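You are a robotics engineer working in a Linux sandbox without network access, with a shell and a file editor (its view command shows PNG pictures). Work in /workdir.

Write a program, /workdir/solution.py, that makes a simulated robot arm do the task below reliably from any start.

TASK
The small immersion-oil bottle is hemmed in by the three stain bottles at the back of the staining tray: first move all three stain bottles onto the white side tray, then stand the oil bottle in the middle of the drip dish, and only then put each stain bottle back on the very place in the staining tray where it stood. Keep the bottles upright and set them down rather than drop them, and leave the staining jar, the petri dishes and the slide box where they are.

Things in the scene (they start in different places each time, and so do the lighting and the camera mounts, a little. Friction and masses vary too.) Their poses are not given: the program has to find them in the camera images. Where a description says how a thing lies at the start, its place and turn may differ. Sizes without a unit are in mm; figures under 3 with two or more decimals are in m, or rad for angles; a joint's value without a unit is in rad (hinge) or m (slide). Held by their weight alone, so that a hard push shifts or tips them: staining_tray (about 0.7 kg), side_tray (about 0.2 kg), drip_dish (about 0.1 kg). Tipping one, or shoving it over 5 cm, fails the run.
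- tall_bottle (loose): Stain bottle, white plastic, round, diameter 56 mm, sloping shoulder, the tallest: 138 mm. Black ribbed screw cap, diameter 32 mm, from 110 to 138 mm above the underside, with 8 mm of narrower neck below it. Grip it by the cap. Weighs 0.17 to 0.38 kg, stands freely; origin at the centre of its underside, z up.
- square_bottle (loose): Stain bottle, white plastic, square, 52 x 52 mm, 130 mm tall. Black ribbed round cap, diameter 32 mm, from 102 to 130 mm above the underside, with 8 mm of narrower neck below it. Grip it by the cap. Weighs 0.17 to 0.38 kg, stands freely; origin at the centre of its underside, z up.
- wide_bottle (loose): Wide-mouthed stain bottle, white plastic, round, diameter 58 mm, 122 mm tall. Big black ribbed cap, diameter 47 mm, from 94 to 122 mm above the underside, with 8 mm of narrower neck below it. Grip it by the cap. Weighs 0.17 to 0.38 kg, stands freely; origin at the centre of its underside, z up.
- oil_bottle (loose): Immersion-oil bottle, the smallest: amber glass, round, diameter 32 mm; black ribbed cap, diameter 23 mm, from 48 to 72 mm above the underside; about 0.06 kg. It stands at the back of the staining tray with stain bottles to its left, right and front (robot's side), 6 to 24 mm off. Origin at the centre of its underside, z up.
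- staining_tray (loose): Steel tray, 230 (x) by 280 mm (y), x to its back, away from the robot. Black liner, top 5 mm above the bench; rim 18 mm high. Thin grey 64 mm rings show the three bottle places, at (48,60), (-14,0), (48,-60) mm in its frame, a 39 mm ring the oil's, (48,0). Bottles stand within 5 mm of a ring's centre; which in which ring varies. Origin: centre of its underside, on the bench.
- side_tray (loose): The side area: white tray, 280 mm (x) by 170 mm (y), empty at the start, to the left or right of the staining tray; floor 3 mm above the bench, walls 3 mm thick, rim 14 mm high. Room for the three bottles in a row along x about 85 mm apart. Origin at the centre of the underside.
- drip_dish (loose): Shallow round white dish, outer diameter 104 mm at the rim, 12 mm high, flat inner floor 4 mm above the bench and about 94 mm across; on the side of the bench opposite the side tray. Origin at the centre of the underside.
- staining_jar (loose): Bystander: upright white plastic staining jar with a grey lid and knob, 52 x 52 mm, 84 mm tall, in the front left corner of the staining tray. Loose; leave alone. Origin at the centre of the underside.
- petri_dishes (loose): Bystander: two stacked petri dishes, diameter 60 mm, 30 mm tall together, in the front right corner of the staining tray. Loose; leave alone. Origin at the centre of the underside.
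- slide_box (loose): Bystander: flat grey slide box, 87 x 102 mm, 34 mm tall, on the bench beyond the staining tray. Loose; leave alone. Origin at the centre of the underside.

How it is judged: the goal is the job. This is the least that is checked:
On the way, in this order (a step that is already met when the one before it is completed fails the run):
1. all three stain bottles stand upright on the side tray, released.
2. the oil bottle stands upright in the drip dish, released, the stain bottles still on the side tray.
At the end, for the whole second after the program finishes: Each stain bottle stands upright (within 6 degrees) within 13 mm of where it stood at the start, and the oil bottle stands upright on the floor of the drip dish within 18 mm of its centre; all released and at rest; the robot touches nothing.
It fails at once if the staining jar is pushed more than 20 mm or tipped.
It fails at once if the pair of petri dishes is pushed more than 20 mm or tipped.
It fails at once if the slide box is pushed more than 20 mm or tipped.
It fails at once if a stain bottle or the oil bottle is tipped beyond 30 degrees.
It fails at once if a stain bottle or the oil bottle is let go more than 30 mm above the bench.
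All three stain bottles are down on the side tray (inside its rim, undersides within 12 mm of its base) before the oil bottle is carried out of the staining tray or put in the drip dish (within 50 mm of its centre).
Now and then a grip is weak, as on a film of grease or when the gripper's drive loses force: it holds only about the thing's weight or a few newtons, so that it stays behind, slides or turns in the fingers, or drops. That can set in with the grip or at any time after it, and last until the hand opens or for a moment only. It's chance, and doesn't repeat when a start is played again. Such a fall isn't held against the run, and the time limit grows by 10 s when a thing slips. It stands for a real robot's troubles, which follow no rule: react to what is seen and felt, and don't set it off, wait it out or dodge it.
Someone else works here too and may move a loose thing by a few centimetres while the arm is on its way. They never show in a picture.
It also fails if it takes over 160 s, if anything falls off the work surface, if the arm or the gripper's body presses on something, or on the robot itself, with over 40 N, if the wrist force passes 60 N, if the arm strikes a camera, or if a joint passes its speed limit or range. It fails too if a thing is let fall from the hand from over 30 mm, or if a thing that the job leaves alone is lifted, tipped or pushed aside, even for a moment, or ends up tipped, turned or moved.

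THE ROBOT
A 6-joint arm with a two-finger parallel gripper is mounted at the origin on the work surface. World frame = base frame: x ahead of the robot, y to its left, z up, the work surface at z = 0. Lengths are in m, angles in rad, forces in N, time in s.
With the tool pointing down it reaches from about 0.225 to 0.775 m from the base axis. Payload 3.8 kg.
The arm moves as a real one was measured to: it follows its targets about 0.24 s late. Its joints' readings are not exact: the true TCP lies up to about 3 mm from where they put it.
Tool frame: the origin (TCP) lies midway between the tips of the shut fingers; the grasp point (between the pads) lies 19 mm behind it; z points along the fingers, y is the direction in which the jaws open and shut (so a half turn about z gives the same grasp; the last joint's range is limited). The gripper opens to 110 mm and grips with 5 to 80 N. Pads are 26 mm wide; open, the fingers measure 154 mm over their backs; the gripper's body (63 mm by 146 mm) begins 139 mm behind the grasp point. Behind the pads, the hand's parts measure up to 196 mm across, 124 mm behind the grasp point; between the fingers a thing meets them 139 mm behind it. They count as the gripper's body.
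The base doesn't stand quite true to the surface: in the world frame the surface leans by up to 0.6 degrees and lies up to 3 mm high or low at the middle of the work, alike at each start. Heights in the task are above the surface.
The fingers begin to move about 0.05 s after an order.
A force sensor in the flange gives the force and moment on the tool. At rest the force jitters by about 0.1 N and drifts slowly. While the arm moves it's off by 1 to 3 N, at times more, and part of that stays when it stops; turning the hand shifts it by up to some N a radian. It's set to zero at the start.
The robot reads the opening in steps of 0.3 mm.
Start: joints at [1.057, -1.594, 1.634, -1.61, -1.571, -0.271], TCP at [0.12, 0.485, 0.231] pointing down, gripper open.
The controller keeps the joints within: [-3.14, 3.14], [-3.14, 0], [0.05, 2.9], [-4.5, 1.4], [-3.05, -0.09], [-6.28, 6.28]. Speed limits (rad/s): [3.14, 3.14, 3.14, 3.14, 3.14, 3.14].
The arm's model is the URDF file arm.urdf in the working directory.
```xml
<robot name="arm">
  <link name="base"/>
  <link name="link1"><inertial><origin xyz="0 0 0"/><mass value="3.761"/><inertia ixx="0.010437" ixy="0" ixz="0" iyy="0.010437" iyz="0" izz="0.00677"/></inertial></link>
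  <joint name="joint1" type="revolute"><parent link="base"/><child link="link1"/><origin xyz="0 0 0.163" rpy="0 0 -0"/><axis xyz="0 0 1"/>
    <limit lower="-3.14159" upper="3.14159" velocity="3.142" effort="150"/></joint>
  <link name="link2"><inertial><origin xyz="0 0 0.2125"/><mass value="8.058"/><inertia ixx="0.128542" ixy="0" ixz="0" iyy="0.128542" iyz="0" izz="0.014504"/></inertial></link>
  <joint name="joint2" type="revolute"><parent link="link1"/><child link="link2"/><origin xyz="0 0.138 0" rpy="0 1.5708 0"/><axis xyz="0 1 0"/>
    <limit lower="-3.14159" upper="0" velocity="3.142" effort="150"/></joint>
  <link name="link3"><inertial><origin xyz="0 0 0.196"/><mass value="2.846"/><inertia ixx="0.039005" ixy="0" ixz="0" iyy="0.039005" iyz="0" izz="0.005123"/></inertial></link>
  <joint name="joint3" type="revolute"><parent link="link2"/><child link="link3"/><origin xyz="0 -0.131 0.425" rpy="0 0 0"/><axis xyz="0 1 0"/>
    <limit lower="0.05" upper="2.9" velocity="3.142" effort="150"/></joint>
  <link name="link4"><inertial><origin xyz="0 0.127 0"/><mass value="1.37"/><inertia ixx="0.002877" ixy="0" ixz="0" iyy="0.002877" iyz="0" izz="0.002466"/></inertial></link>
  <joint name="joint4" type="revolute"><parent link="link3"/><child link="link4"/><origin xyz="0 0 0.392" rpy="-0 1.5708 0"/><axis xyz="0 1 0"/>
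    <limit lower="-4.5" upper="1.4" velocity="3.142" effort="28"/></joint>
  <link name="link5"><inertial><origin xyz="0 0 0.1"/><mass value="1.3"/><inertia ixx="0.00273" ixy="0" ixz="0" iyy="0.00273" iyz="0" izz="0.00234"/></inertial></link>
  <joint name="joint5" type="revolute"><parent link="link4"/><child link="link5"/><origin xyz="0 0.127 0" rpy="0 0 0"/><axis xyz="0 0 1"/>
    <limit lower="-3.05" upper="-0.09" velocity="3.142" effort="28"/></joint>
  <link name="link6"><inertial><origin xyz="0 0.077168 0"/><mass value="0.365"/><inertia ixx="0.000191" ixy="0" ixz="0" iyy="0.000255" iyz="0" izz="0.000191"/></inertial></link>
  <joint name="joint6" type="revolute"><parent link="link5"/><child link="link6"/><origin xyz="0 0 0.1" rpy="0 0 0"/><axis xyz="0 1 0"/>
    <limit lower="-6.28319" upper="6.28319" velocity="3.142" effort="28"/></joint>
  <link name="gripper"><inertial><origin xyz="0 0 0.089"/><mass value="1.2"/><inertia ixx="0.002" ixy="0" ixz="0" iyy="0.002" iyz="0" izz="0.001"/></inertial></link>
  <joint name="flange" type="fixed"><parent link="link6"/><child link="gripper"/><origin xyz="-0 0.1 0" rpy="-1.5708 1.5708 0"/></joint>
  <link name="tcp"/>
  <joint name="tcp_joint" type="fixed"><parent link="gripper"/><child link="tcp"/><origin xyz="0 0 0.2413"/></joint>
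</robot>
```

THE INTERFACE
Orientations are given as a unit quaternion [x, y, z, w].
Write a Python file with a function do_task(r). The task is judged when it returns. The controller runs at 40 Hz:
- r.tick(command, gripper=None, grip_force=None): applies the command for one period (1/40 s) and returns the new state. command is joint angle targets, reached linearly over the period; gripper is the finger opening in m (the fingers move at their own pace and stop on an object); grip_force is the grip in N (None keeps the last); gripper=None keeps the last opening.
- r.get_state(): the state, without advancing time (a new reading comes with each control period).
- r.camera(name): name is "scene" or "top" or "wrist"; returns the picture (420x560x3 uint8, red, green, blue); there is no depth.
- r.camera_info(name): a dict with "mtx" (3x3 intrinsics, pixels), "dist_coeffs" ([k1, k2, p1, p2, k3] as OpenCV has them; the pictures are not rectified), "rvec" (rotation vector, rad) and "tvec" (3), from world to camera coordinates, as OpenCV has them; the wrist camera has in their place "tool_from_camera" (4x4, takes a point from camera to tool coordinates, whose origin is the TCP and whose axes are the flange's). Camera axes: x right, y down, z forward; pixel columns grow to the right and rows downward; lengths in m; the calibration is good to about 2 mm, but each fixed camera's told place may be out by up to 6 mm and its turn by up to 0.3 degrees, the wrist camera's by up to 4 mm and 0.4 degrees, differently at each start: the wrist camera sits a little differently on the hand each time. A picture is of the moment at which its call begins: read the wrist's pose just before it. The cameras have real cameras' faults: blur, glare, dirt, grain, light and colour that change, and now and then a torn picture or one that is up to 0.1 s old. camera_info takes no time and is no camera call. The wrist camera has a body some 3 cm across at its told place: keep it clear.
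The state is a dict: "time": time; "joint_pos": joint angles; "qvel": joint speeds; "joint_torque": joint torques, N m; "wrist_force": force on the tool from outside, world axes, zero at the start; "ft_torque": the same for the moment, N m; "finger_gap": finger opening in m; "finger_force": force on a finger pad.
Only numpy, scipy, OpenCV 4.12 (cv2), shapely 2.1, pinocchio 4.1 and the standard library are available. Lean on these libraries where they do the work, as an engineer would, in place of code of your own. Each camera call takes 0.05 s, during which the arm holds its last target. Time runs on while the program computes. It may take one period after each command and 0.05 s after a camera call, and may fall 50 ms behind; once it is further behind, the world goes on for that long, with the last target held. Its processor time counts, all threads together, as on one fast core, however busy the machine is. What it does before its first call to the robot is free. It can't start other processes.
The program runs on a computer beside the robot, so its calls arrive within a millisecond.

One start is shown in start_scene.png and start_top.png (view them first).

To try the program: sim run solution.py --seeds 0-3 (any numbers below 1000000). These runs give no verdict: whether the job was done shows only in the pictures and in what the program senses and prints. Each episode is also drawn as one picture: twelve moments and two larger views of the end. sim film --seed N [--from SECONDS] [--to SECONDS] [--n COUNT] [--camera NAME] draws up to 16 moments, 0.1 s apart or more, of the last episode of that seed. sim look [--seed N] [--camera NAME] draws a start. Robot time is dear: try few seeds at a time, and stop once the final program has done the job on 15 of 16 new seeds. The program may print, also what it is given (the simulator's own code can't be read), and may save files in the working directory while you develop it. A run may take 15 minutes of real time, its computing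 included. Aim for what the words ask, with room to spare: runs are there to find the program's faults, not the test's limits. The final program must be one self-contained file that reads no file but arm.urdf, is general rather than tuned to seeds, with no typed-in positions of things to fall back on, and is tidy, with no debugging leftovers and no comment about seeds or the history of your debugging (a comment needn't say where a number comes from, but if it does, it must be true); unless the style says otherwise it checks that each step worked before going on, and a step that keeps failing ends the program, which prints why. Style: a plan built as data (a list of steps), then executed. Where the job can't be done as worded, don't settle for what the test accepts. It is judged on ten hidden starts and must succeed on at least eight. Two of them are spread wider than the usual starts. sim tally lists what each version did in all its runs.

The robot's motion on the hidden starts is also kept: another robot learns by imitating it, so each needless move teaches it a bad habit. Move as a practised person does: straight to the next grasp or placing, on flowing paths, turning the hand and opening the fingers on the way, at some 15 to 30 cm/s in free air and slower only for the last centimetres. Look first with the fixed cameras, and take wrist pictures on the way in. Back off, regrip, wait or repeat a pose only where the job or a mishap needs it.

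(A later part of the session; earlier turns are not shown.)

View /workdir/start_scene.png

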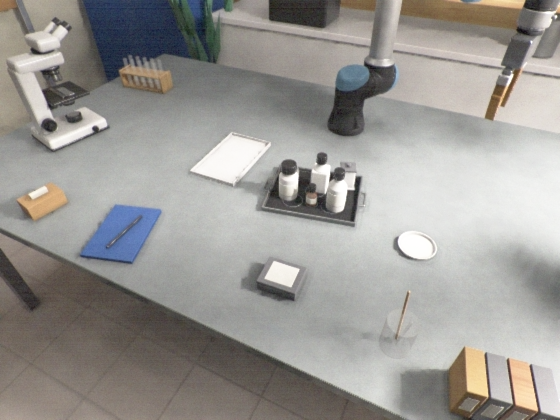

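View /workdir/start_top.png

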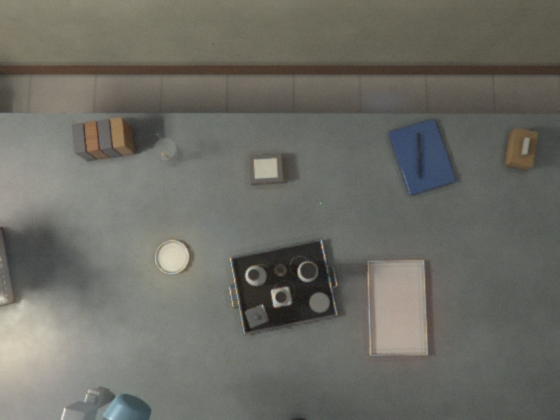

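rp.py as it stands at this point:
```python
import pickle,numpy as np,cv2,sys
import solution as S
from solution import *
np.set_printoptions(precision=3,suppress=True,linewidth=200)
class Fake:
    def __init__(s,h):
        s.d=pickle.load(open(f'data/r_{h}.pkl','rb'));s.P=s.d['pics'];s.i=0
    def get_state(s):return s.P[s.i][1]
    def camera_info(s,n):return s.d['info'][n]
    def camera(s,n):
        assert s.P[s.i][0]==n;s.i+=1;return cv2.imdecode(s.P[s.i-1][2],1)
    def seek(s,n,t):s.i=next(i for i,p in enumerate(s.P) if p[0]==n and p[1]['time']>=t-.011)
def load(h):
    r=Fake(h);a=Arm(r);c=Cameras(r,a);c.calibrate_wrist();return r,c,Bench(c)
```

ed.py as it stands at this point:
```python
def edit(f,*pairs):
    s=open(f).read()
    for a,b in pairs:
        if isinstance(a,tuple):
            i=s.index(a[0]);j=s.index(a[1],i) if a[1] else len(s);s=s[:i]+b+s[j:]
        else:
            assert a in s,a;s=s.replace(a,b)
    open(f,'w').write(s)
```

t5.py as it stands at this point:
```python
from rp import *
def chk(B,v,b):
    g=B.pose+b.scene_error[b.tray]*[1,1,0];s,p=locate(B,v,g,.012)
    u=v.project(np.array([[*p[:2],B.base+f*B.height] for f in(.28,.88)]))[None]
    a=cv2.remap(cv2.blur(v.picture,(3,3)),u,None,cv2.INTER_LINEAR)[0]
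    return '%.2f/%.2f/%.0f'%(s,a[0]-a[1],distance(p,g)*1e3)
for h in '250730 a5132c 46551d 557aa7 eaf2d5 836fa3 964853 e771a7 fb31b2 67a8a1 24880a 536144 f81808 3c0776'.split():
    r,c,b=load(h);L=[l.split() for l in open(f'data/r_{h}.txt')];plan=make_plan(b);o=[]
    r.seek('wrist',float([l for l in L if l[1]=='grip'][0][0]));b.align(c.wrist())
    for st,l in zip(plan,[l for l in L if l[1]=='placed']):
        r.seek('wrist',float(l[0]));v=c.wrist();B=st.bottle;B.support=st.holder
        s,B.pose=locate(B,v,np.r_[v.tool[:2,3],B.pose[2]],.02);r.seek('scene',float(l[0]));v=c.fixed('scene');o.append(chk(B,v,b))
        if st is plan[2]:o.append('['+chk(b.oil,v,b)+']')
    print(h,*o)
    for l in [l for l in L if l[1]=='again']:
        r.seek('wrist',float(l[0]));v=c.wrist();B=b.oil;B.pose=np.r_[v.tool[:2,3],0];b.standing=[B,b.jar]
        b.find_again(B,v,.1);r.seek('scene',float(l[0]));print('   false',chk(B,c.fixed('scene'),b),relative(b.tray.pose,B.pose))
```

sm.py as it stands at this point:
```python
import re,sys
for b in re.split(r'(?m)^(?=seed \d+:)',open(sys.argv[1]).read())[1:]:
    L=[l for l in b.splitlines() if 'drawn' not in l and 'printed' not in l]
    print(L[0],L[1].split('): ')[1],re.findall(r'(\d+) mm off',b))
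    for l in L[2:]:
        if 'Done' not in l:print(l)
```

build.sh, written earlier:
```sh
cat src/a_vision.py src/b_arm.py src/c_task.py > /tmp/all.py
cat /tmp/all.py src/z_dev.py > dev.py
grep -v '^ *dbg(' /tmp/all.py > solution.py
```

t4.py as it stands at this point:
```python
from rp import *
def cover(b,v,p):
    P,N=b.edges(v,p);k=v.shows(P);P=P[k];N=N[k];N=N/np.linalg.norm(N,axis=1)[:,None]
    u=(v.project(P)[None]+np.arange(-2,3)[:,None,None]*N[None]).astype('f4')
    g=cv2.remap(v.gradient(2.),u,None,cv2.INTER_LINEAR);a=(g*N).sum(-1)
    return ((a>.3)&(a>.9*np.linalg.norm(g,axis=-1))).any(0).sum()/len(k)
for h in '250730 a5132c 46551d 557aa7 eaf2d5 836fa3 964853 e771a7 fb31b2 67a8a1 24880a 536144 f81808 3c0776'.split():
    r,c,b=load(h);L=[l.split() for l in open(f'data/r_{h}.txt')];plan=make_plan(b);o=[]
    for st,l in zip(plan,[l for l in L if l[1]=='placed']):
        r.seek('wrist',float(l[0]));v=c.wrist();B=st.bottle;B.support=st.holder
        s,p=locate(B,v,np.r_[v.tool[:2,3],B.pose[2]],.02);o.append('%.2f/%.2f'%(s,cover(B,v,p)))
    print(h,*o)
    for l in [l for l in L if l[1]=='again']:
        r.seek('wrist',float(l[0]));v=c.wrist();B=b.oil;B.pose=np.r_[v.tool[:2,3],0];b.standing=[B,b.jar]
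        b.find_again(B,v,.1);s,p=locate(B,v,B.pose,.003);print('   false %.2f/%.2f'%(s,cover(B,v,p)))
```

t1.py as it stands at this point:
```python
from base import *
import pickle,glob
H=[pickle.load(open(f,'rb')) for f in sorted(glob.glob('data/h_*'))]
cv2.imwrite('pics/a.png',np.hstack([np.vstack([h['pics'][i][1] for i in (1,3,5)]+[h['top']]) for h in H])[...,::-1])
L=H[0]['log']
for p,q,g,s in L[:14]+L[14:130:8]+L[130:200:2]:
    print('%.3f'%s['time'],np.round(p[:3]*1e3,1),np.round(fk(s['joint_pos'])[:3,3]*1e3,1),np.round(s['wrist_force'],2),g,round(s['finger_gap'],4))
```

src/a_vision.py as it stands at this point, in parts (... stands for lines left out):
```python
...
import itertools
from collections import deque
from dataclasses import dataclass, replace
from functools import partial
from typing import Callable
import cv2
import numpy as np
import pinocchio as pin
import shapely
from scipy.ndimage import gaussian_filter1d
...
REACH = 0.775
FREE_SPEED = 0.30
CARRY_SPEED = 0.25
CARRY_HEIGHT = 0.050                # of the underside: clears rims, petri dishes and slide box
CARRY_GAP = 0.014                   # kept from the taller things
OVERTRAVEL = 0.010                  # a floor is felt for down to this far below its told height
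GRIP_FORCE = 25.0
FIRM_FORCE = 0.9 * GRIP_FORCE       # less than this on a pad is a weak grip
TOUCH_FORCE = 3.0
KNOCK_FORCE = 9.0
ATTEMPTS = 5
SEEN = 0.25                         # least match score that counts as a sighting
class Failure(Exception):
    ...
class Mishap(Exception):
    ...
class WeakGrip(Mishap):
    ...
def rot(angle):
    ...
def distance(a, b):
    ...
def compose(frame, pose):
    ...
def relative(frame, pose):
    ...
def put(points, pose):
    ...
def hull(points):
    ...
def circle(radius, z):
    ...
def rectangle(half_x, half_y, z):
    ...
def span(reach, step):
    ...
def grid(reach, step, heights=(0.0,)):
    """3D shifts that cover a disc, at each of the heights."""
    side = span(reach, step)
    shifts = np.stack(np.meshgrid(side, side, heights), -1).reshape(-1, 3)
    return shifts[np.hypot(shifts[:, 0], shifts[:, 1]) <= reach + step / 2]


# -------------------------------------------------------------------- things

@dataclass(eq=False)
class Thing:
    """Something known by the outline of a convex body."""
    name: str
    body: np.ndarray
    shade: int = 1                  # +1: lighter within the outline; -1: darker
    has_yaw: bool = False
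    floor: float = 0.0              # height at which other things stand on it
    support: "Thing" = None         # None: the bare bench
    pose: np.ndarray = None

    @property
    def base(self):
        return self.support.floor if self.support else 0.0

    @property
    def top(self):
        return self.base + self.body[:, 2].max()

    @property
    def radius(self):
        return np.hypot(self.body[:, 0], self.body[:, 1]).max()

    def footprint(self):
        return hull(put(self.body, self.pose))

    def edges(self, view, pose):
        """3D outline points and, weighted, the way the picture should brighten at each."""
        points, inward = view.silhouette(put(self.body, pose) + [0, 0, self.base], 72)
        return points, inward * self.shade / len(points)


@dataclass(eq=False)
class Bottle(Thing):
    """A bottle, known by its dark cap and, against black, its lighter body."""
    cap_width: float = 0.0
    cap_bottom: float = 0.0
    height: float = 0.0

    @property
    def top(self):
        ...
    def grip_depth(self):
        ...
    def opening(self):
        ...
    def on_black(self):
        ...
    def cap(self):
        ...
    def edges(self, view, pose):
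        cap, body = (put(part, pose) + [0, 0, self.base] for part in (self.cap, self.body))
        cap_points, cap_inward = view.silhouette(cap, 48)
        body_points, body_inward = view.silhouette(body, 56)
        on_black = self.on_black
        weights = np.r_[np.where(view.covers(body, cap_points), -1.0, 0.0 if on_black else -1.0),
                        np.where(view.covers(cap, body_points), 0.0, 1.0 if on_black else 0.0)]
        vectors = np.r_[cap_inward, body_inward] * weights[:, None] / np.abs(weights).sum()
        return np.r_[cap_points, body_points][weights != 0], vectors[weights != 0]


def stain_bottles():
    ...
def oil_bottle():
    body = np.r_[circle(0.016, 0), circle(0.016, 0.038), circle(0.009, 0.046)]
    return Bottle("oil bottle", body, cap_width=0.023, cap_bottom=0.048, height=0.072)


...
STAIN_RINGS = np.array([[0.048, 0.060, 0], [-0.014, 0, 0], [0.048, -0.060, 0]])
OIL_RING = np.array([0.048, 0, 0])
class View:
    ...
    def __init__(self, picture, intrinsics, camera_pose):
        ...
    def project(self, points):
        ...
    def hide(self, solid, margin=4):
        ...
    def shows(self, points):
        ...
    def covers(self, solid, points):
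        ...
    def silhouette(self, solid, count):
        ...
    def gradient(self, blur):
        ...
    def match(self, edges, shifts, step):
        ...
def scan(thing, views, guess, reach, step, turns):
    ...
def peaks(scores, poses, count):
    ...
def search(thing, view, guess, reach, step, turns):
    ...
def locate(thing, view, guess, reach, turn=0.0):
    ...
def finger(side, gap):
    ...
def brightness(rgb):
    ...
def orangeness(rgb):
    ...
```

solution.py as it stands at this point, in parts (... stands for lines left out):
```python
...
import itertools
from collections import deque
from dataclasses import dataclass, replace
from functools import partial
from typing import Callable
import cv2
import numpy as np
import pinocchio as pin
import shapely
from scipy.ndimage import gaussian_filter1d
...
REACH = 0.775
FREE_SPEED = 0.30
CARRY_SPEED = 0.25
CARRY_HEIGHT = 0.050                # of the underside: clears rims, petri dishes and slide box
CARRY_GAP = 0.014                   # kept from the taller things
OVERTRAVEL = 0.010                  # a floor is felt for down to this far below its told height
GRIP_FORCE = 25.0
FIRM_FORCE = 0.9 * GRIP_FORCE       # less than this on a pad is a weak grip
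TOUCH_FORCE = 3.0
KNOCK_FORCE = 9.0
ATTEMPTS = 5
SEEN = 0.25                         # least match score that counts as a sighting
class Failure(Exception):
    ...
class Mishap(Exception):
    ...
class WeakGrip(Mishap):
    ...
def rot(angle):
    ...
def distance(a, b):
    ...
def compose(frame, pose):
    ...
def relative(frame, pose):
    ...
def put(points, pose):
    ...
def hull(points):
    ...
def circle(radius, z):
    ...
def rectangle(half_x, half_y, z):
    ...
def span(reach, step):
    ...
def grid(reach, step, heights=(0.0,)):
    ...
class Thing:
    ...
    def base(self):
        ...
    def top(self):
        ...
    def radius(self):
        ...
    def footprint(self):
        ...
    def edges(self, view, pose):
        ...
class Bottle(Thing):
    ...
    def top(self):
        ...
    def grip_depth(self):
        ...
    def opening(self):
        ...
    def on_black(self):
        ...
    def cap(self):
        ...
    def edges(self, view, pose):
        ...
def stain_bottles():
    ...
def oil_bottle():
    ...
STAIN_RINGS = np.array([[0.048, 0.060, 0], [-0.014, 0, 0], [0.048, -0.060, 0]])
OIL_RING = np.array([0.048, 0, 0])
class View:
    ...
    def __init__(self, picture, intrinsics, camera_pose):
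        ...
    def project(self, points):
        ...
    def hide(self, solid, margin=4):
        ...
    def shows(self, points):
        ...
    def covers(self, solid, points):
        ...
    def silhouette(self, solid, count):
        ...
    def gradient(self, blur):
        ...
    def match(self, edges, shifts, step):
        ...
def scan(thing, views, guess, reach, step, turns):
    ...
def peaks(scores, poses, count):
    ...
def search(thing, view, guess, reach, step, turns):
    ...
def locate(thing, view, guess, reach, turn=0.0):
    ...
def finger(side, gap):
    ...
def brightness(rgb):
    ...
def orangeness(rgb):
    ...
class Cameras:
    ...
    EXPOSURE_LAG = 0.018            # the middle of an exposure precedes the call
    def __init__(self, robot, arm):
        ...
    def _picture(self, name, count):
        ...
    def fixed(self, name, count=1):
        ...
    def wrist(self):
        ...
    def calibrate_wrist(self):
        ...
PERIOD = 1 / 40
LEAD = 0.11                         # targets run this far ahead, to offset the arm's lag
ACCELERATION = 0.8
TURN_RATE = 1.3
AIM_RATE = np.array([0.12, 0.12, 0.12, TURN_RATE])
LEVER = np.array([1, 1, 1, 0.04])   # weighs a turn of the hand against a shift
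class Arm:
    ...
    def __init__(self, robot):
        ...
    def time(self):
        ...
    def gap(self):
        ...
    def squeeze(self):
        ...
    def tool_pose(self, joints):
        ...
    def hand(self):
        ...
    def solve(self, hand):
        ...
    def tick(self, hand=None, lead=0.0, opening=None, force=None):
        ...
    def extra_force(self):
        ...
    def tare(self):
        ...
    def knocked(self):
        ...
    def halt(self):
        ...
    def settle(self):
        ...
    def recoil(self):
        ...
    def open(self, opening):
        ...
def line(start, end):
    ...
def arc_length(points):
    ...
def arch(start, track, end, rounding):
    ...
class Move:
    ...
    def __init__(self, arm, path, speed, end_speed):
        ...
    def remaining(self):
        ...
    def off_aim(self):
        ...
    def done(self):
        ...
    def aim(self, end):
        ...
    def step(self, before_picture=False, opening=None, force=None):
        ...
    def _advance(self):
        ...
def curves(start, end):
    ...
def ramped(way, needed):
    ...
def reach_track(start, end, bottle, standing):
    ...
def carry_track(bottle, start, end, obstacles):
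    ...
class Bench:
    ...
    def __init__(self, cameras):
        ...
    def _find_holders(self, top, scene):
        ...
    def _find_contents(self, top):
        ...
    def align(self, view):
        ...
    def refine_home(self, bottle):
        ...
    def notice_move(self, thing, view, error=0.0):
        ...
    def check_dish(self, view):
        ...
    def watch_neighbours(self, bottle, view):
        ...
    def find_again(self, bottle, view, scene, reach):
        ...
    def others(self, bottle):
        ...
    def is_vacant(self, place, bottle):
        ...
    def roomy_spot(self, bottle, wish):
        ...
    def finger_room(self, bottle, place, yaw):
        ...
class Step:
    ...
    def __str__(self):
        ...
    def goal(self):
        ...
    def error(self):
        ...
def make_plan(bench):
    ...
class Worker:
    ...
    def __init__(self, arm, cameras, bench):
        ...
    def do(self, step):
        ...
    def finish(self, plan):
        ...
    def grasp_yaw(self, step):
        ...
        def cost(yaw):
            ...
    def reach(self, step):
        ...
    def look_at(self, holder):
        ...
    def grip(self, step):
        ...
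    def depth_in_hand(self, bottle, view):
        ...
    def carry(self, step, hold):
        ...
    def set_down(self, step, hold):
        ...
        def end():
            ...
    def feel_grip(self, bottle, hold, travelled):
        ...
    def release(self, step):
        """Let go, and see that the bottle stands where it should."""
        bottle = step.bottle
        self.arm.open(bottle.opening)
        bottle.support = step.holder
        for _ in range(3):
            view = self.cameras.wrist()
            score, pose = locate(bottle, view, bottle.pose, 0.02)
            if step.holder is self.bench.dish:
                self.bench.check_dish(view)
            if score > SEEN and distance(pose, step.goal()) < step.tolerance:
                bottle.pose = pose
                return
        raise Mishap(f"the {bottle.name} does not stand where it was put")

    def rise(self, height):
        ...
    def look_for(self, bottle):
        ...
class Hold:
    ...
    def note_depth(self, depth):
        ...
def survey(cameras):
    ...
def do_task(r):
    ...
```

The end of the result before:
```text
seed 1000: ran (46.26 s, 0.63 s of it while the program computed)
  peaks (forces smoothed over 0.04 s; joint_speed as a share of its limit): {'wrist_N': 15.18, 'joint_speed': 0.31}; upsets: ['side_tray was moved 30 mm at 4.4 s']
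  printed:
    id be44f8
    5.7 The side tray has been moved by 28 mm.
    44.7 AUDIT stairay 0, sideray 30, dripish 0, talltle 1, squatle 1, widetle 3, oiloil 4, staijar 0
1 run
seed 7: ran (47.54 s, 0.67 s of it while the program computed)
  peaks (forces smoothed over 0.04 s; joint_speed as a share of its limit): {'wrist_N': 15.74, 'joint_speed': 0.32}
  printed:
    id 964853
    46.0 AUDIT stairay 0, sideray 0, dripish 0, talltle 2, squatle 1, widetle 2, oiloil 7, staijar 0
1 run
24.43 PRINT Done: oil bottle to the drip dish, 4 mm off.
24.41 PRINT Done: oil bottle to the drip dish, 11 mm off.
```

```bash
cd /workdir; cat > t7.py <<'E'
from rp import *
R=[]
for h in ('be44f8','964853'):
    r,c,b=load(h);L=[l.split() for l in open(f'data/r_{h}.txt')];t=float([l for l in L if l[1]=='placed'][3][0]);row=[]
    print([' '.join(l) for l in L if t-2<float(l[0])<=t])
    idx=[i for i,p in enumerate(r.P) if p[0]=='wrist' and p[1]['time']<=t+.02][-2:]
    b.oil.support=b.dish
    for i in idx:
        r.i=i;v=c.wrist();g=np.r_[v.tool[:2,3],0];s,p=locate(b.dish,v,g,.045);s2,p2=locate(b.oil,v,g,.02);print(g,s,p,s2,p2)
        im=cv2.resize(cv2.remap(cv2.imdecode(r.P[i][2],1),*c.maps['wrist'],1),None,fx=2,fy=2)
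        for u in v.project(np.r_[b.dish.edges(v,p)[0],b.oil.edges(v,p2)[0],put(circle(.016,.004),p2)]):cv2.circle(im,tuple((u*2+.5).astype(int).tolist()),1,(255,0,0),-1)
        row.append(im[180:700,160:760])
    tp=cv2.imdecode(r.P[-2][2],1);r.i=len(r.P)-2;u=c.fixed('top').project(np.r_[b.dish.pose[:2],0][None])[0].astype(int)
    row.append(cv2.resize(tp[u[1]-26:u[1]+26,u[0]-30:u[0]+30],None,fx=10,fy=10,interpolation=2));R.append(np.hstack(row))
cv2.imwrite('pics/a.png',np.vstack(R)[...,::-1])
E
python3 t7.py
```

View /workdir/pics/a.png

```text
['22.71 notice drip dish 0.47 0.47 [0.2 0. 0. ]', '22.98 notice drip dish 0.47 0.47 [0.2 0. 0. ]', '23.26 notice drip dish 0.4 0.4 [0.2 0. 0. ]', '23.36 inhand 0.53 0.0', '23.61 notice drip dish 0.42 0.42 [0.5 0. 0. ]', '24.21 contact 0.757198914188283', '24.41 placed 0.44 [10.5 -2.5 0. ] [(0.48, array([0. , 0.5, 0. ]))]', '24.41 PRINT Done: oil bottle to the drip dish, 11 mm off.']
[0.602 0.33  0.   ] 0.5000501871109009 [0.601 0.33  0.   ] 0.2648569941520691 [0.61  0.329 0.   ]
[0.601 0.33  0.   ] 0.4790390729904175 [0.601 0.331 0.   ] 0.44521331787109375 [0.612 0.328 0.   ]
['22.55 notice drip dish 0.56 0.56 [-0.2 0.5 0. ]', '22.82 notice drip dish 0.56 0.56 [-1. 0.2 0. ]', '23.10 notice drip dish 0.5 0.5 [-0.2 0.8 0. ]', '23.20 inhand 0.7 -0.005', '23.38 notice drip dish 0.44 0.44 [-0.2 0.5 0. ]', '24.23 contact -1.870839471641376', '24.43 placed 0.43 [ 4. -2. 0.] [(0.34, array([-0.2, -0.8, 0. ]))]', '24.43 PRINT Done: oil bottle to the drip dish, 4 mm off.']
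[ 0.492 -0.328  0.   ] 0.4557936191558838 [ 0.489 -0.329  0.   ] 0.1449146568775177 [ 0.482 -0.316  0.   ]
[ 0.489 -0.329  0.   ] 0.31390446424484253 [ 0.489 -0.33   0.   ] 0.43945011496543884 [ 0.493 -0.331  0.   ]
```

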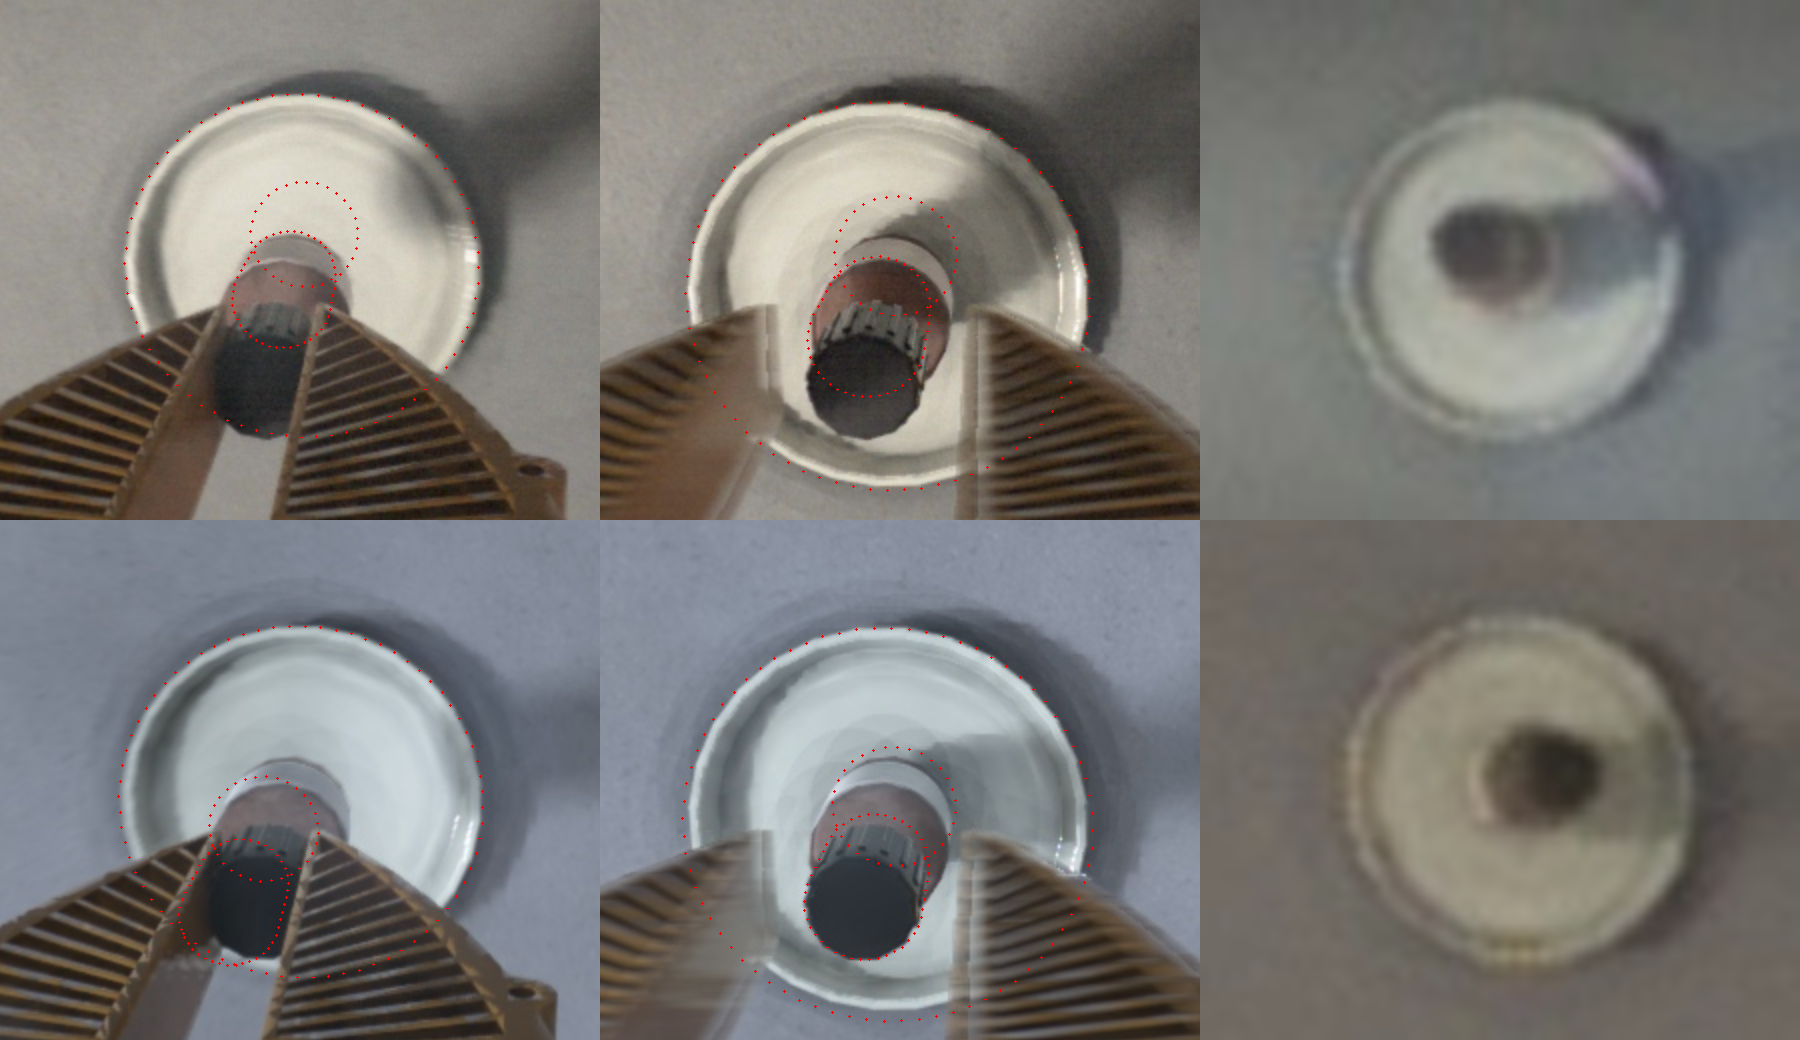

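```bash
cd /workdir; python3 - <<'E'
from ed import edit
edit('src/a_vision.py',
("    height: float = 0.0\n","    height: float = 0.0\n    dark_shoulder: np.ndarray = None\n"),
('"""A bottle, known by its dark cap and, against black, its lighter body."""','"""A bottle, known by its dark cap and by what of its body stands out from the ground."""'),
(("        cap, body = (put(part","        vectors = np.r_"),'''        if self.on_black:
            body, body_shade, free_cap_shade = self.body, 1.0, 0.0
        elif self.dark_shoulder is not None:
            body, body_shade, free_cap_shade = self.dark_shoulder, -1.0, -1.0
        else:
            body, body_shade, free_cap_shade = self.body, 0.0, -1.0
        cap, body = (put(part, pose) + [0, 0, self.base] for part in (self.cap, body))
        cap_points, cap_inward = view.silhouette(cap, 48)
        body_points, body_inward = view.silhouette(body, 56)
        weights = np.r_[np.where(view.covers(body, cap_points), -1.0, free_cap_shade),
                        np.where(view.covers(cap, body_points), 0.0, body_shade)]
'''),
('''    return Bottle("oil bottle", body, cap_width=0.023, cap_bottom=0.048, height=0.072)''','''    above_label = np.r_[circle(0.016, 0.028), circle(0.016, 0.038)]
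    return Bottle("oil bottle", body, cap_width=0.023, cap_bottom=0.048, height=0.072,
                  dark_shoulder=above_label)'''))
E
sh build.sh; sed -i "s/'250730 /'be44f8 e0f41a f0611c d4b287 3565bf 250730 /" t4.py t5.py; sed -i "s|'%.2f/%.2f'%(s,cover(B,v,p)))\$|'%.2f/%.0f'%(s,1e3*distance(p,v.tool[:2,3])))|" t4.py; sed -i "s/for l in \[l for l in L if l\[1\]=='again'\]:/for l in {l[0]:l for l in L if l[1]=='again'}.values():/" t4.py t5.py; paste <(python3 t4.py | awk '/false/{print;next}{print $1,$5}') <(python3 t5.py | awk '/false/{print $2;next}{print $6}')
```

```text
be44f8 0.49/2	0.56/0.35/6
e0f41a 0.47/2	0.53/0.77/2
f0611c 0.41/3	0.50/0.28/1
d4b287 	
Traceback (most recent call last):
  File "/workdir/t4.py", line 15, in <module>
    b.find_again(B,v,.1);s,p=locate(B,v,B.pose,.003);print('   false %.2f/%.2f'%(s,cover(B,v,p)))
    ~~~~~~~~~~~~^^^^^^^^
TypeError: Bench.find_again() missing 1 required positional argument: 'reach'
Traceback (most recent call last):
  File "/workdir/t5.py", line 17, in <module>
    b.find_again(B,v,.1);r.seek('scene',float(l[0]));print('   false',chk(B,c.fixed('scene'),b),relative(b.tray.pose,B.pose))
    ~~~~~~~~~~~~^^^^^^^^
TypeError: Bench.find_again() missing 1 required positional argument: 'reach'
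```

```bash
cd /workdir; python3 - <<'E'
for f in('t4.py','t5.py'):
    s=open(f).read();i=s.index("        b.find_again(B,v,.1)")
    open(f,'w').write(s[:i]+"        r.seek('scene',float(l[0]));print('   false',b.find_again(B,v,c.fixed('scene'),.1) and relative(b.tray.pose,B.pose))\n")
E
paste <(python3 t4.py | awk '/false/{print;next}{print $1,$5}') <(python3 t5.py | awk '/false/{print $2,$3,$4;next}{print $6}')
```

```text
be44f8 0.49/2	0.56/0.35/6
e0f41a 0.47/2	0.53/0.77/2
f0611c 0.41/3	0.50/0.28/1
d4b287 	
   false False	False  
   false False	False  
   false False	False  
3565bf 	
   false False	False  
   false False	False  
   false False	False  
250730 0.39/2	0.52/0.71/1
a5132c 0.41/1	0.53/0.49/3
46551d 0.46/2	0.57/0.67/1
557aa7 0.47/3	0.53/0.80/2
eaf2d5 0.43/1	0.56/0.76/3
836fa3 0.39/1	0.54/0.64/4
964853 0.42/2	0.55/0.66/2
e771a7 0.37/10	0.53/0.53/11
fb31b2 0.41/3	0.54/0.36/10
67a8a1 0.49/2	0.50/0.45/3
24880a 0.47/2	0.53/0.73/3
536144 	
   false False	False  
   false False	False  
   false False	False  
f81808 	
   false False	False  
   false False	False  
   false False	False  
   false False	False  
3c0776 	
   false False	False  
   false False	False  
   false False	False  
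   false False	False
```

```bash
cd /workdir; python3 - <<'E'
from ed import edit
edit('src/c_task.py',("locate(bottle, view, bottle.pose, 0.02)","locate(bottle, view, bottle.pose, 0.003)"))
edit('t4.py',("B.pose[2]],.02)","B.pose[2]],.003)"))
E
sh build.sh; python3 t4.py | grep -v false; md5sum solution.py; sim run solution.py --seeds 2000-2007 > f2.log; python3 sm.py f2.log
```

```text
be44f8 0.62/2 0.56/3 0.64/2 0.49/2 0.56/1 0.60/1 0.49/1
e0f41a 0.63/2 0.56/2 0.53/2 0.47/2 0.61/0 0.54/0 0.49/1
f0611c 0.55/2 0.60/2 0.60/1 0.41/3 0.54/0 0.50/1 0.63/1
d4b287 0.62/3 0.58/2 0.64/2
3565bf 0.63/3 0.55/3 0.59/2
250730 0.58/4 0.63/2 0.58/2 0.39/2 0.50/1 0.46/1 0.65/2
a5132c 0.63/3 0.60/3 0.54/4 0.41/1 0.69/1 0.51/1 0.50/0
46551d 0.56/4 0.57/4 0.59/3 0.46/2 0.52/1 0.55/1 0.67/2
557aa7 0.56/3 0.60/2 0.62/2 0.47/3 0.49/0 0.54/1 0.67/1
eaf2d5 0.61/2 0.60/2 0.55/3 0.43/1 0.61/1 0.44/1 0.52/1
836fa3 0.53/4 0.55/3 0.58/2 0.39/1 0.47/1 0.49/1 0.60/1
964853 0.64/3 0.62/3 0.59/3 0.42/2 0.68/1 0.45/1 0.53/1
e771a7 0.52/4 0.59/3 0.58/3 0.43/3 0.53/1 0.47/1 0.69/2
fb31b2 0.58/3 0.47/5 0.58/3 0.41/3 0.44/1 0.59/2 0.52/2
67a8a1 0.66/3 0.53/4 0.61/3 0.49/2 0.46/1 0.58/2 0.40/1
24880a 0.55/3 0.58/3 0.63/2 0.47/2 0.44/1 0.53/1 0.67/1
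536144 0.64/2 0.59/2 0.64/1
f81808 0.65/2 0.58/2 0.63/1
3c0776 0.66/3 0.57/3 0.66/2
88e05c2c73c5e98aaf135c05f85ce94c  solution.py
seed 2000: ran (47.38 s, 0.56 s of it while the program computed) {'wrist_N': 14.68, 'joint_speed': 0.22}; upsets: ['side_tray was moved 18 mm at 5.1 s'] ['2', '3', '1', '2', '1', '1', '1']
    The side tray has been moved by 18 mm.
seed 2001: ran (45.37 s, 0.62 s of it while the program computed) {'wrist_N': 16.46, 'joint_speed': 0.24} ['2', '3', '3', '2', '1', '1', '1']
seed 2002: ran (50.23 s, 0.56 s of it while the program computed) {'wrist_N': 13.59, 'joint_speed': 0.26} ['4', '3', '3', '1', '1', '2', '2']
    Mishap: the grip on the oil bottle gave way as it was lifted.
seed 2003: ran (47.11 s, 0.61 s of it while the program computed) {'wrist_N': 12.97, 'joint_speed': 0.21} ['3', '3', '2', '2', '0', '1', '1']
seed 2004: ran (47.02 s, 0.59 s of it while the program computed) {'wrist_N': 16.75, 'joint_speed': 0.26}; upsets: ['side_tray was moved 35 mm at 2.0 s'] ['2', '2', '2', '3', '1', '1', '1']
    The side tray has been moved by 34 mm.
seed 2005: ran (49.28 s, 0.61 s of it while the program computed) {'wrist_N': 12.89, 'joint_speed': 0.27}; upsets: ['side_tray was moved 27 mm at 6.3 s'] ['2', '2', '3', '2', '1', '1', '1']
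    The side tray has been moved by 26 mm.
seed 2006: ran (44.0 s, 0.57 s of it while the program computed) {'wrist_N': 15.45, 'joint_speed': 0.24}; upsets: ['side_tray was moved 24 mm at 5.3 s'] ['3', '3', '3', '2', '1', '1', '2']
    The side tray has been moved by 26 mm.
seed 2007: ran (48.17 s, 0.59 s of it while the program computed) {'wrist_N': 16.6, 'joint_speed': 0.26}; upsets: ['side_tray was moved 34 mm at 5.4 s'] ['3', '3', '4', '0', '1', '1', '1']
    The side tray has been moved by 35 mm.
8 run
```

```bash
cd /workdir; sim run solution.py --seeds 2008-2015 > f3.log; python3 sm.py f3.log; python3 - <<'E'
import re,cv2,numpy as np
F=re.findall(r'/workdir/pics/film_\d+_2\d+.png',open('f2.log').read()+open('f3.log').read());R=[]
for f in F:
    m=cv2.imread(f);c=lambda r,k:cv2.resize(m[r*225+55:r*225+160,k*300+70:k*300+245],None,fx=1.8,fy=1.8,interpolation=2)
    R.append(cv2.putText(np.hstack([c(0,0),c(1,3),c(2,3)]),f[-8:-4],(3,18),0,.6,(0,255,255),2))
cv2.imwrite('pics/a.png',np.hstack([np.vstack(R[:8]),np.vstack(R[8:])]))
E
sim tally | tail -25
```

View /workdir/pics/a.png

```text
seed 2008: ran (48.04 s, 0.59 s of it while the program computed) {'wrist_N': 17.58, 'joint_speed': 0.28} ['3', '4', '2', '2', '1', '1', '1']
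seed 2009: ran (46.27 s, 0.57 s of it while the program computed) {'wrist_N': 16.47, 'joint_speed': 0.25}; upsets: ['side_tray was moved 31 mm at 5.4 s'] ['3', '4', '3', '2', '1', '1', '1']
    The side tray has been moved by 30 mm.
seed 2010: ran (45.9 s, 0.55 s of it while the program computed) {'wrist_N': 14.6, 'joint_speed': 0.23} ['1', '2', '1', '2', '0', '1', '1']
seed 2011: ran (47.22 s, 0.57 s of it while the program computed) {'wrist_N': 12.76, 'joint_speed': 0.31}; upsets: ['side_tray was moved 30 mm at 5.8 s'] ['2', '3', '2', '2', '0', '1', '1']
    The side tray has been moved by 29 mm.
seed 2012: ran (43.98 s, 0.58 s of it while the program computed) {'wrist_N': 12.83, 'joint_speed': 0.26} ['3', '3', '4', '3', '1', '1', '1']
seed 2013: ran (46.5 s, 0.62 s of it while the program computed) {'wrist_N': 15.47, 'joint_speed': 0.27}; upsets: ['side_tray was moved 24 mm at 5.6 s'] ['2', '4', '3', '1', '1', '2', '1']
    The side tray has been moved by 22 mm.
seed 2014: ran (48.54 s, 0.62 s of it while the program computed) {'wrist_N': 13.51, 'joint_speed': 0.24}; upsets: ['side_tray was moved 28 mm at 5.5 s'] ['2', '2', '3', '2', '1', '1', '1']
    The side tray has been moved by 30 mm.
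seed 2015: ran (46.08 s, 0.61 s of it while the program computed) {'wrist_N': 13.44, 'joint_speed': 0.21}; upsets: ['side_tray was moved 31 mm at 5.1 s'] ['1', '2', '1', '2', '1', '1', '0']
    The side tray has been moved by 31 mm.
8 run
versions 1-6: 32 runs
version 7, dev.py: 9 runs, on seeds 4-12; peak wrist force 18 N, highest fall 0 mm, largest shift of a thing to be left alone 3 mm
version 8, dev.py: 2 runs, on seeds 5-6; peak wrist force 17 N, highest fall 0 mm, largest shift of a thing to be left alone 2 mm
version 9, staged.py: 3 runs, on seeds 13-15; peak wrist force 15 N, highest fall 25 mm, largest shift of a thing to be left alone 436 mm
version 10, staged.py: 2 runs, on seeds 16-17; peak wrist force 15 N, highest fall 22 mm, largest shift of a thing to be left alone 460 mm
version 11, staged.py: 2 runs, on seeds 18-19; peak wrist force 17 N, highest fall 0 mm, largest shift of a thing to be left alone 2 mm
version 12, rep.py: 1 runs, on seeds 18; peak wrist force 11 N, highest fall 0 mm, largest shift of a thing to be left alone 440 mm
version 13, rep.py: 1 runs, on seeds 18; peak wrist force 26 N, highest fall 0 mm, largest shift of a thing to be left alone 440 mm
version 14, staged.py: 1 runs, on seeds 20; peak wrist force 16 N, highest fall 0 mm, largest shift of a thing to be left alone 2 mm
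version 15, dev.py: 2 runs, on seeds 21-22; peak wrist force 16 N, highest fall 0 mm, largest shift of a thing to be left alone 2 mm
version 16, solution.py: 8 runs, on seeds 1000-1007; peak wrist force 16 N, highest fall 0 mm, largest shift of a thing to be left alone 2 mm
version 17, dev.py: 2 runs, on seeds 7,1000; peak wrist force 16 N, highest fall 0 mm, largest shift of a thing to be left alone 2 mm
version 18, solution.py as it stands: 16 runs, on seeds 2000-2015; peak wrist force 18 N, highest fall 0 mm, largest shift of a thing to be left alone 3 mm
```

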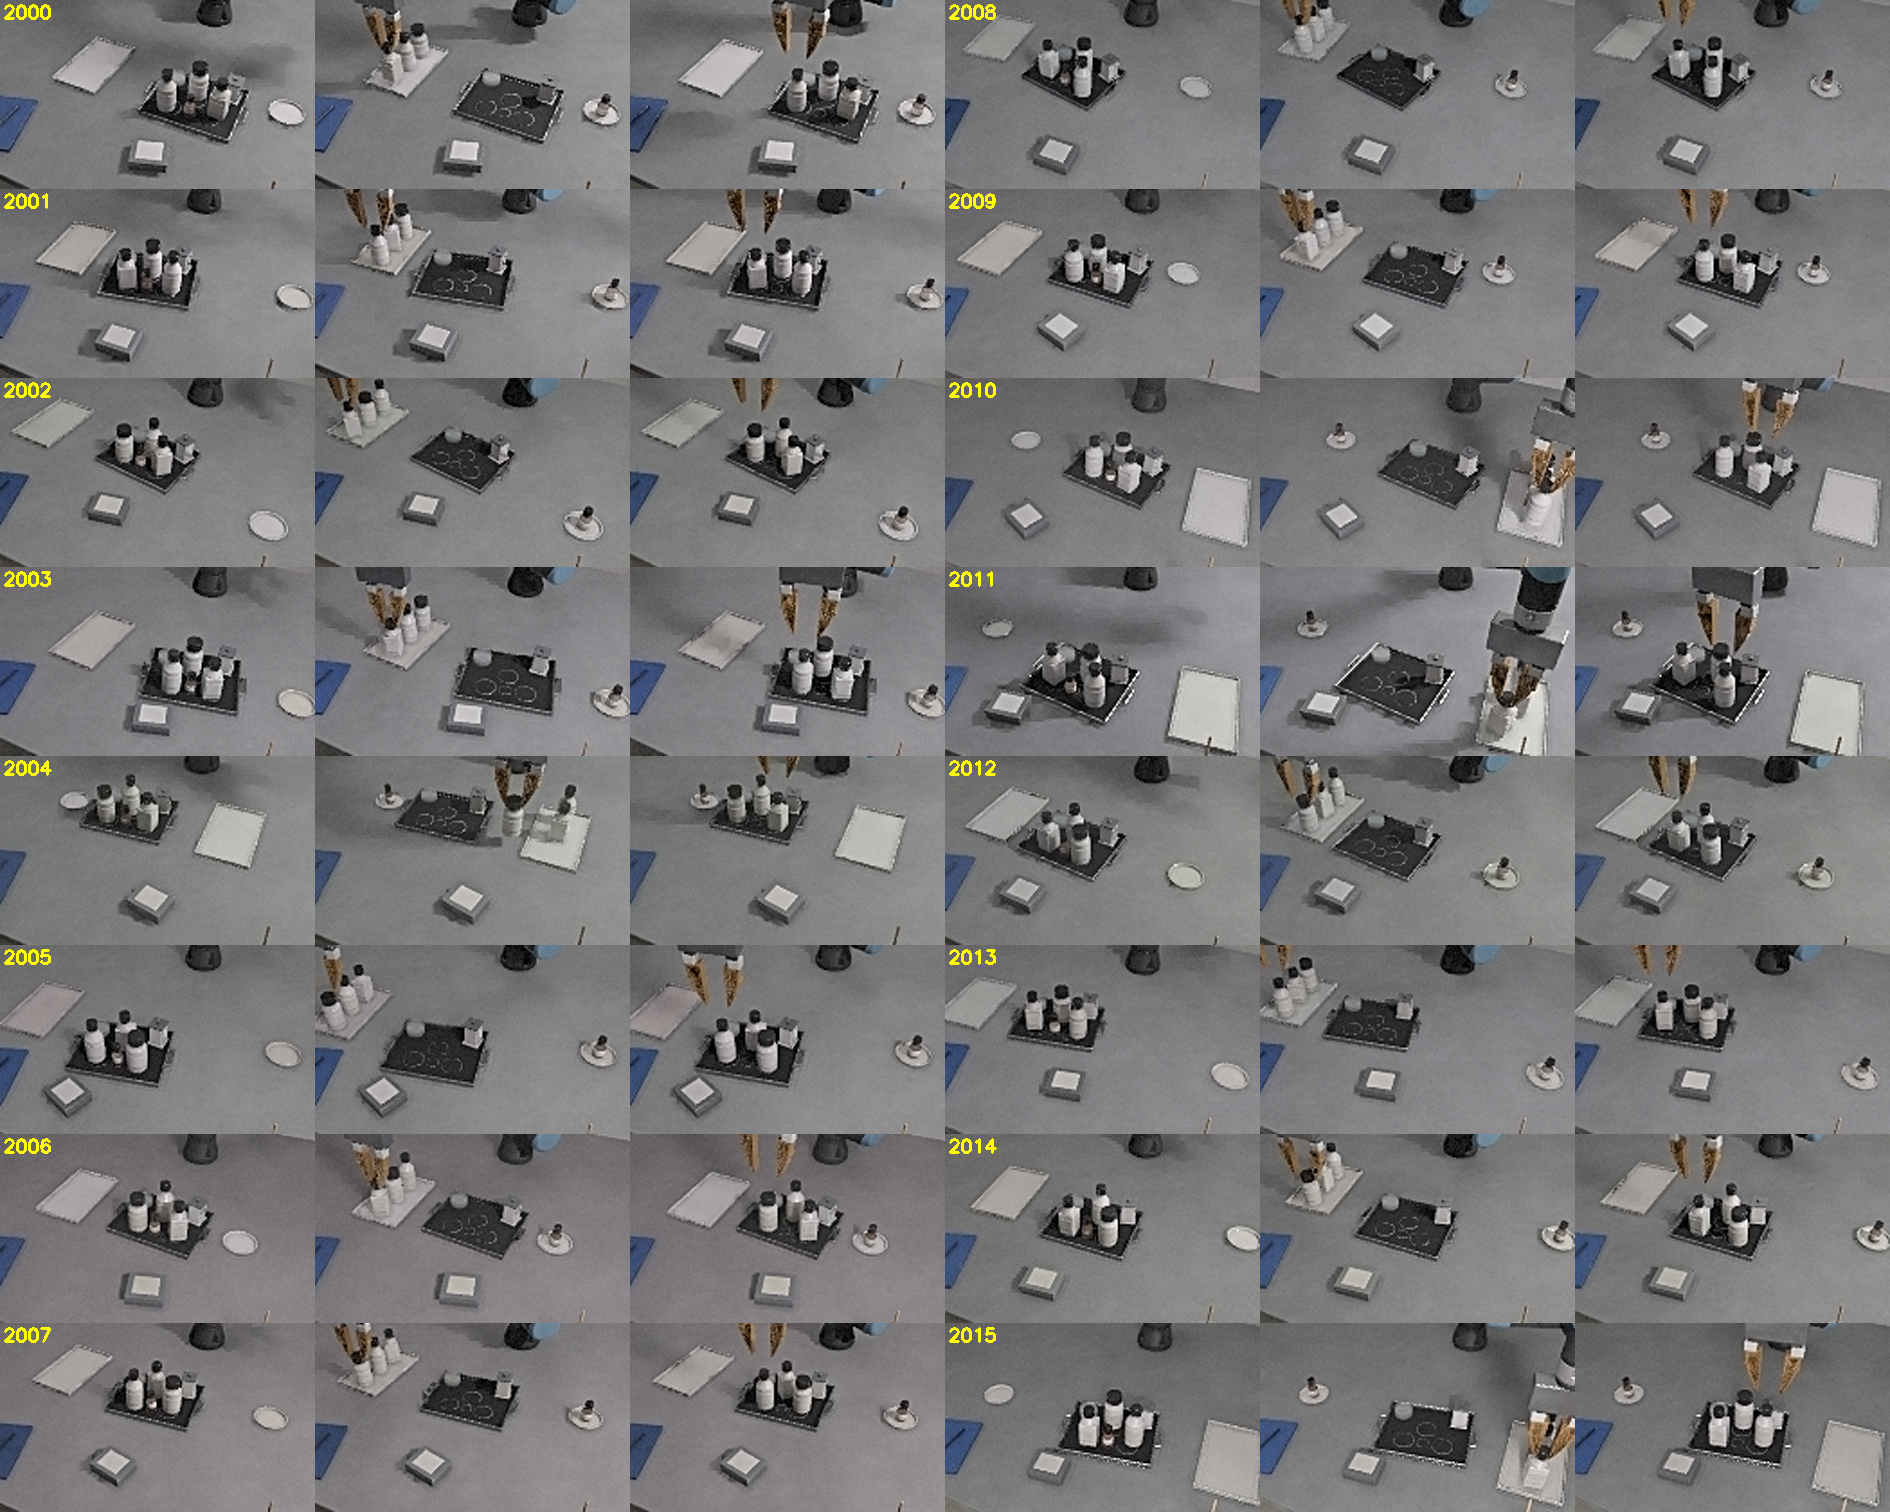

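```bash
cd /workdir; md5sum solution.py; grep -nE 'dbg|seed|pickle|open\(.*["\x27]|^import|^from' solution.py; grep -n '#' solution.py | grep -v -- '-----'; cat f2.log f3.log | grep -c upsets; mkdir -p devel; mv src data *.log build.sh $(ls *.py | grep -v '^solution.py$') devel/; rm -rf __pycache__; ls
```

```text
88e05c2c73c5e98aaf135c05f85ce94c  solution.py
7:import itertools
8:from collections import deque
9:from dataclasses import dataclass, replace
10:from functools import partial
11:from typing import Callable
13:import cv2
14:import numpy as np
15:import pinocchio as pin
16:import shapely
17:from scipy.ndimage import gaussian_filter1d
24:CARRY_HEIGHT = 0.050                # of the underside: clears rims, petri dishes and slide box
25:CARRY_GAP = 0.014                   # kept from the taller things
26:OVERTRAVEL = 0.010                  # a floor is felt for down to this far below its told height
28:FIRM_FORCE = 0.9 * GRIP_FORCE       # less than this on a pad is a weak grip
32:SEEN = 0.25                         # least match score that counts as a sighting
108:    shade: int = 1                  # +1: lighter within the outline; -1: darker
110:    floor: float = 0.0              # height at which other things stand on it
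111:    support: "Thing" = None         # None: the bare bench
199:# The rings marked on the staining tray, in its frame.
319:    EXPOSURE_LAG = 0.018            # the middle of an exposure precedes the call
376:LEAD = 0.11                         # targets run this far ahead, to offset the arm's lag
380:LEVER = np.array([1, 1, 1, 0.04])   # weighs a turn of the hand against a shift
511:        self.creep = 0.0            # go this last stretch at end_speed
512:        self.hold_off = 0.0         # stop this far short of the end
609:            # A bottle that starts or ends close to a neighbour has to draw away from it.
638:        self.scene_error = {}       # how far off the scene camera sees each holder
644:        self.rumours = {}           # moves seen in one picture only, so far
647:        workspace = np.array([0.5, 0.0, 0.0]), 0.65     # centre and radius
751:            # From above, the cap of a fallen bottle can pass for that of a standing one.
936:        if not bench.aligned:       # for good, now that the camera is still
976:        # Wrist pictures to take on the way in: (distance to go, what to do with the view).
1007:        return True                 # below floor level unfelt: a weak grip has given way
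1062:    start: np.ndarray               # the hand's pose as it gripped
1064:    hang: float                     # of its underside below the fingertips
10
arm.urdf
devel
pics
solution.py
start_scene.png
start_top.png
```

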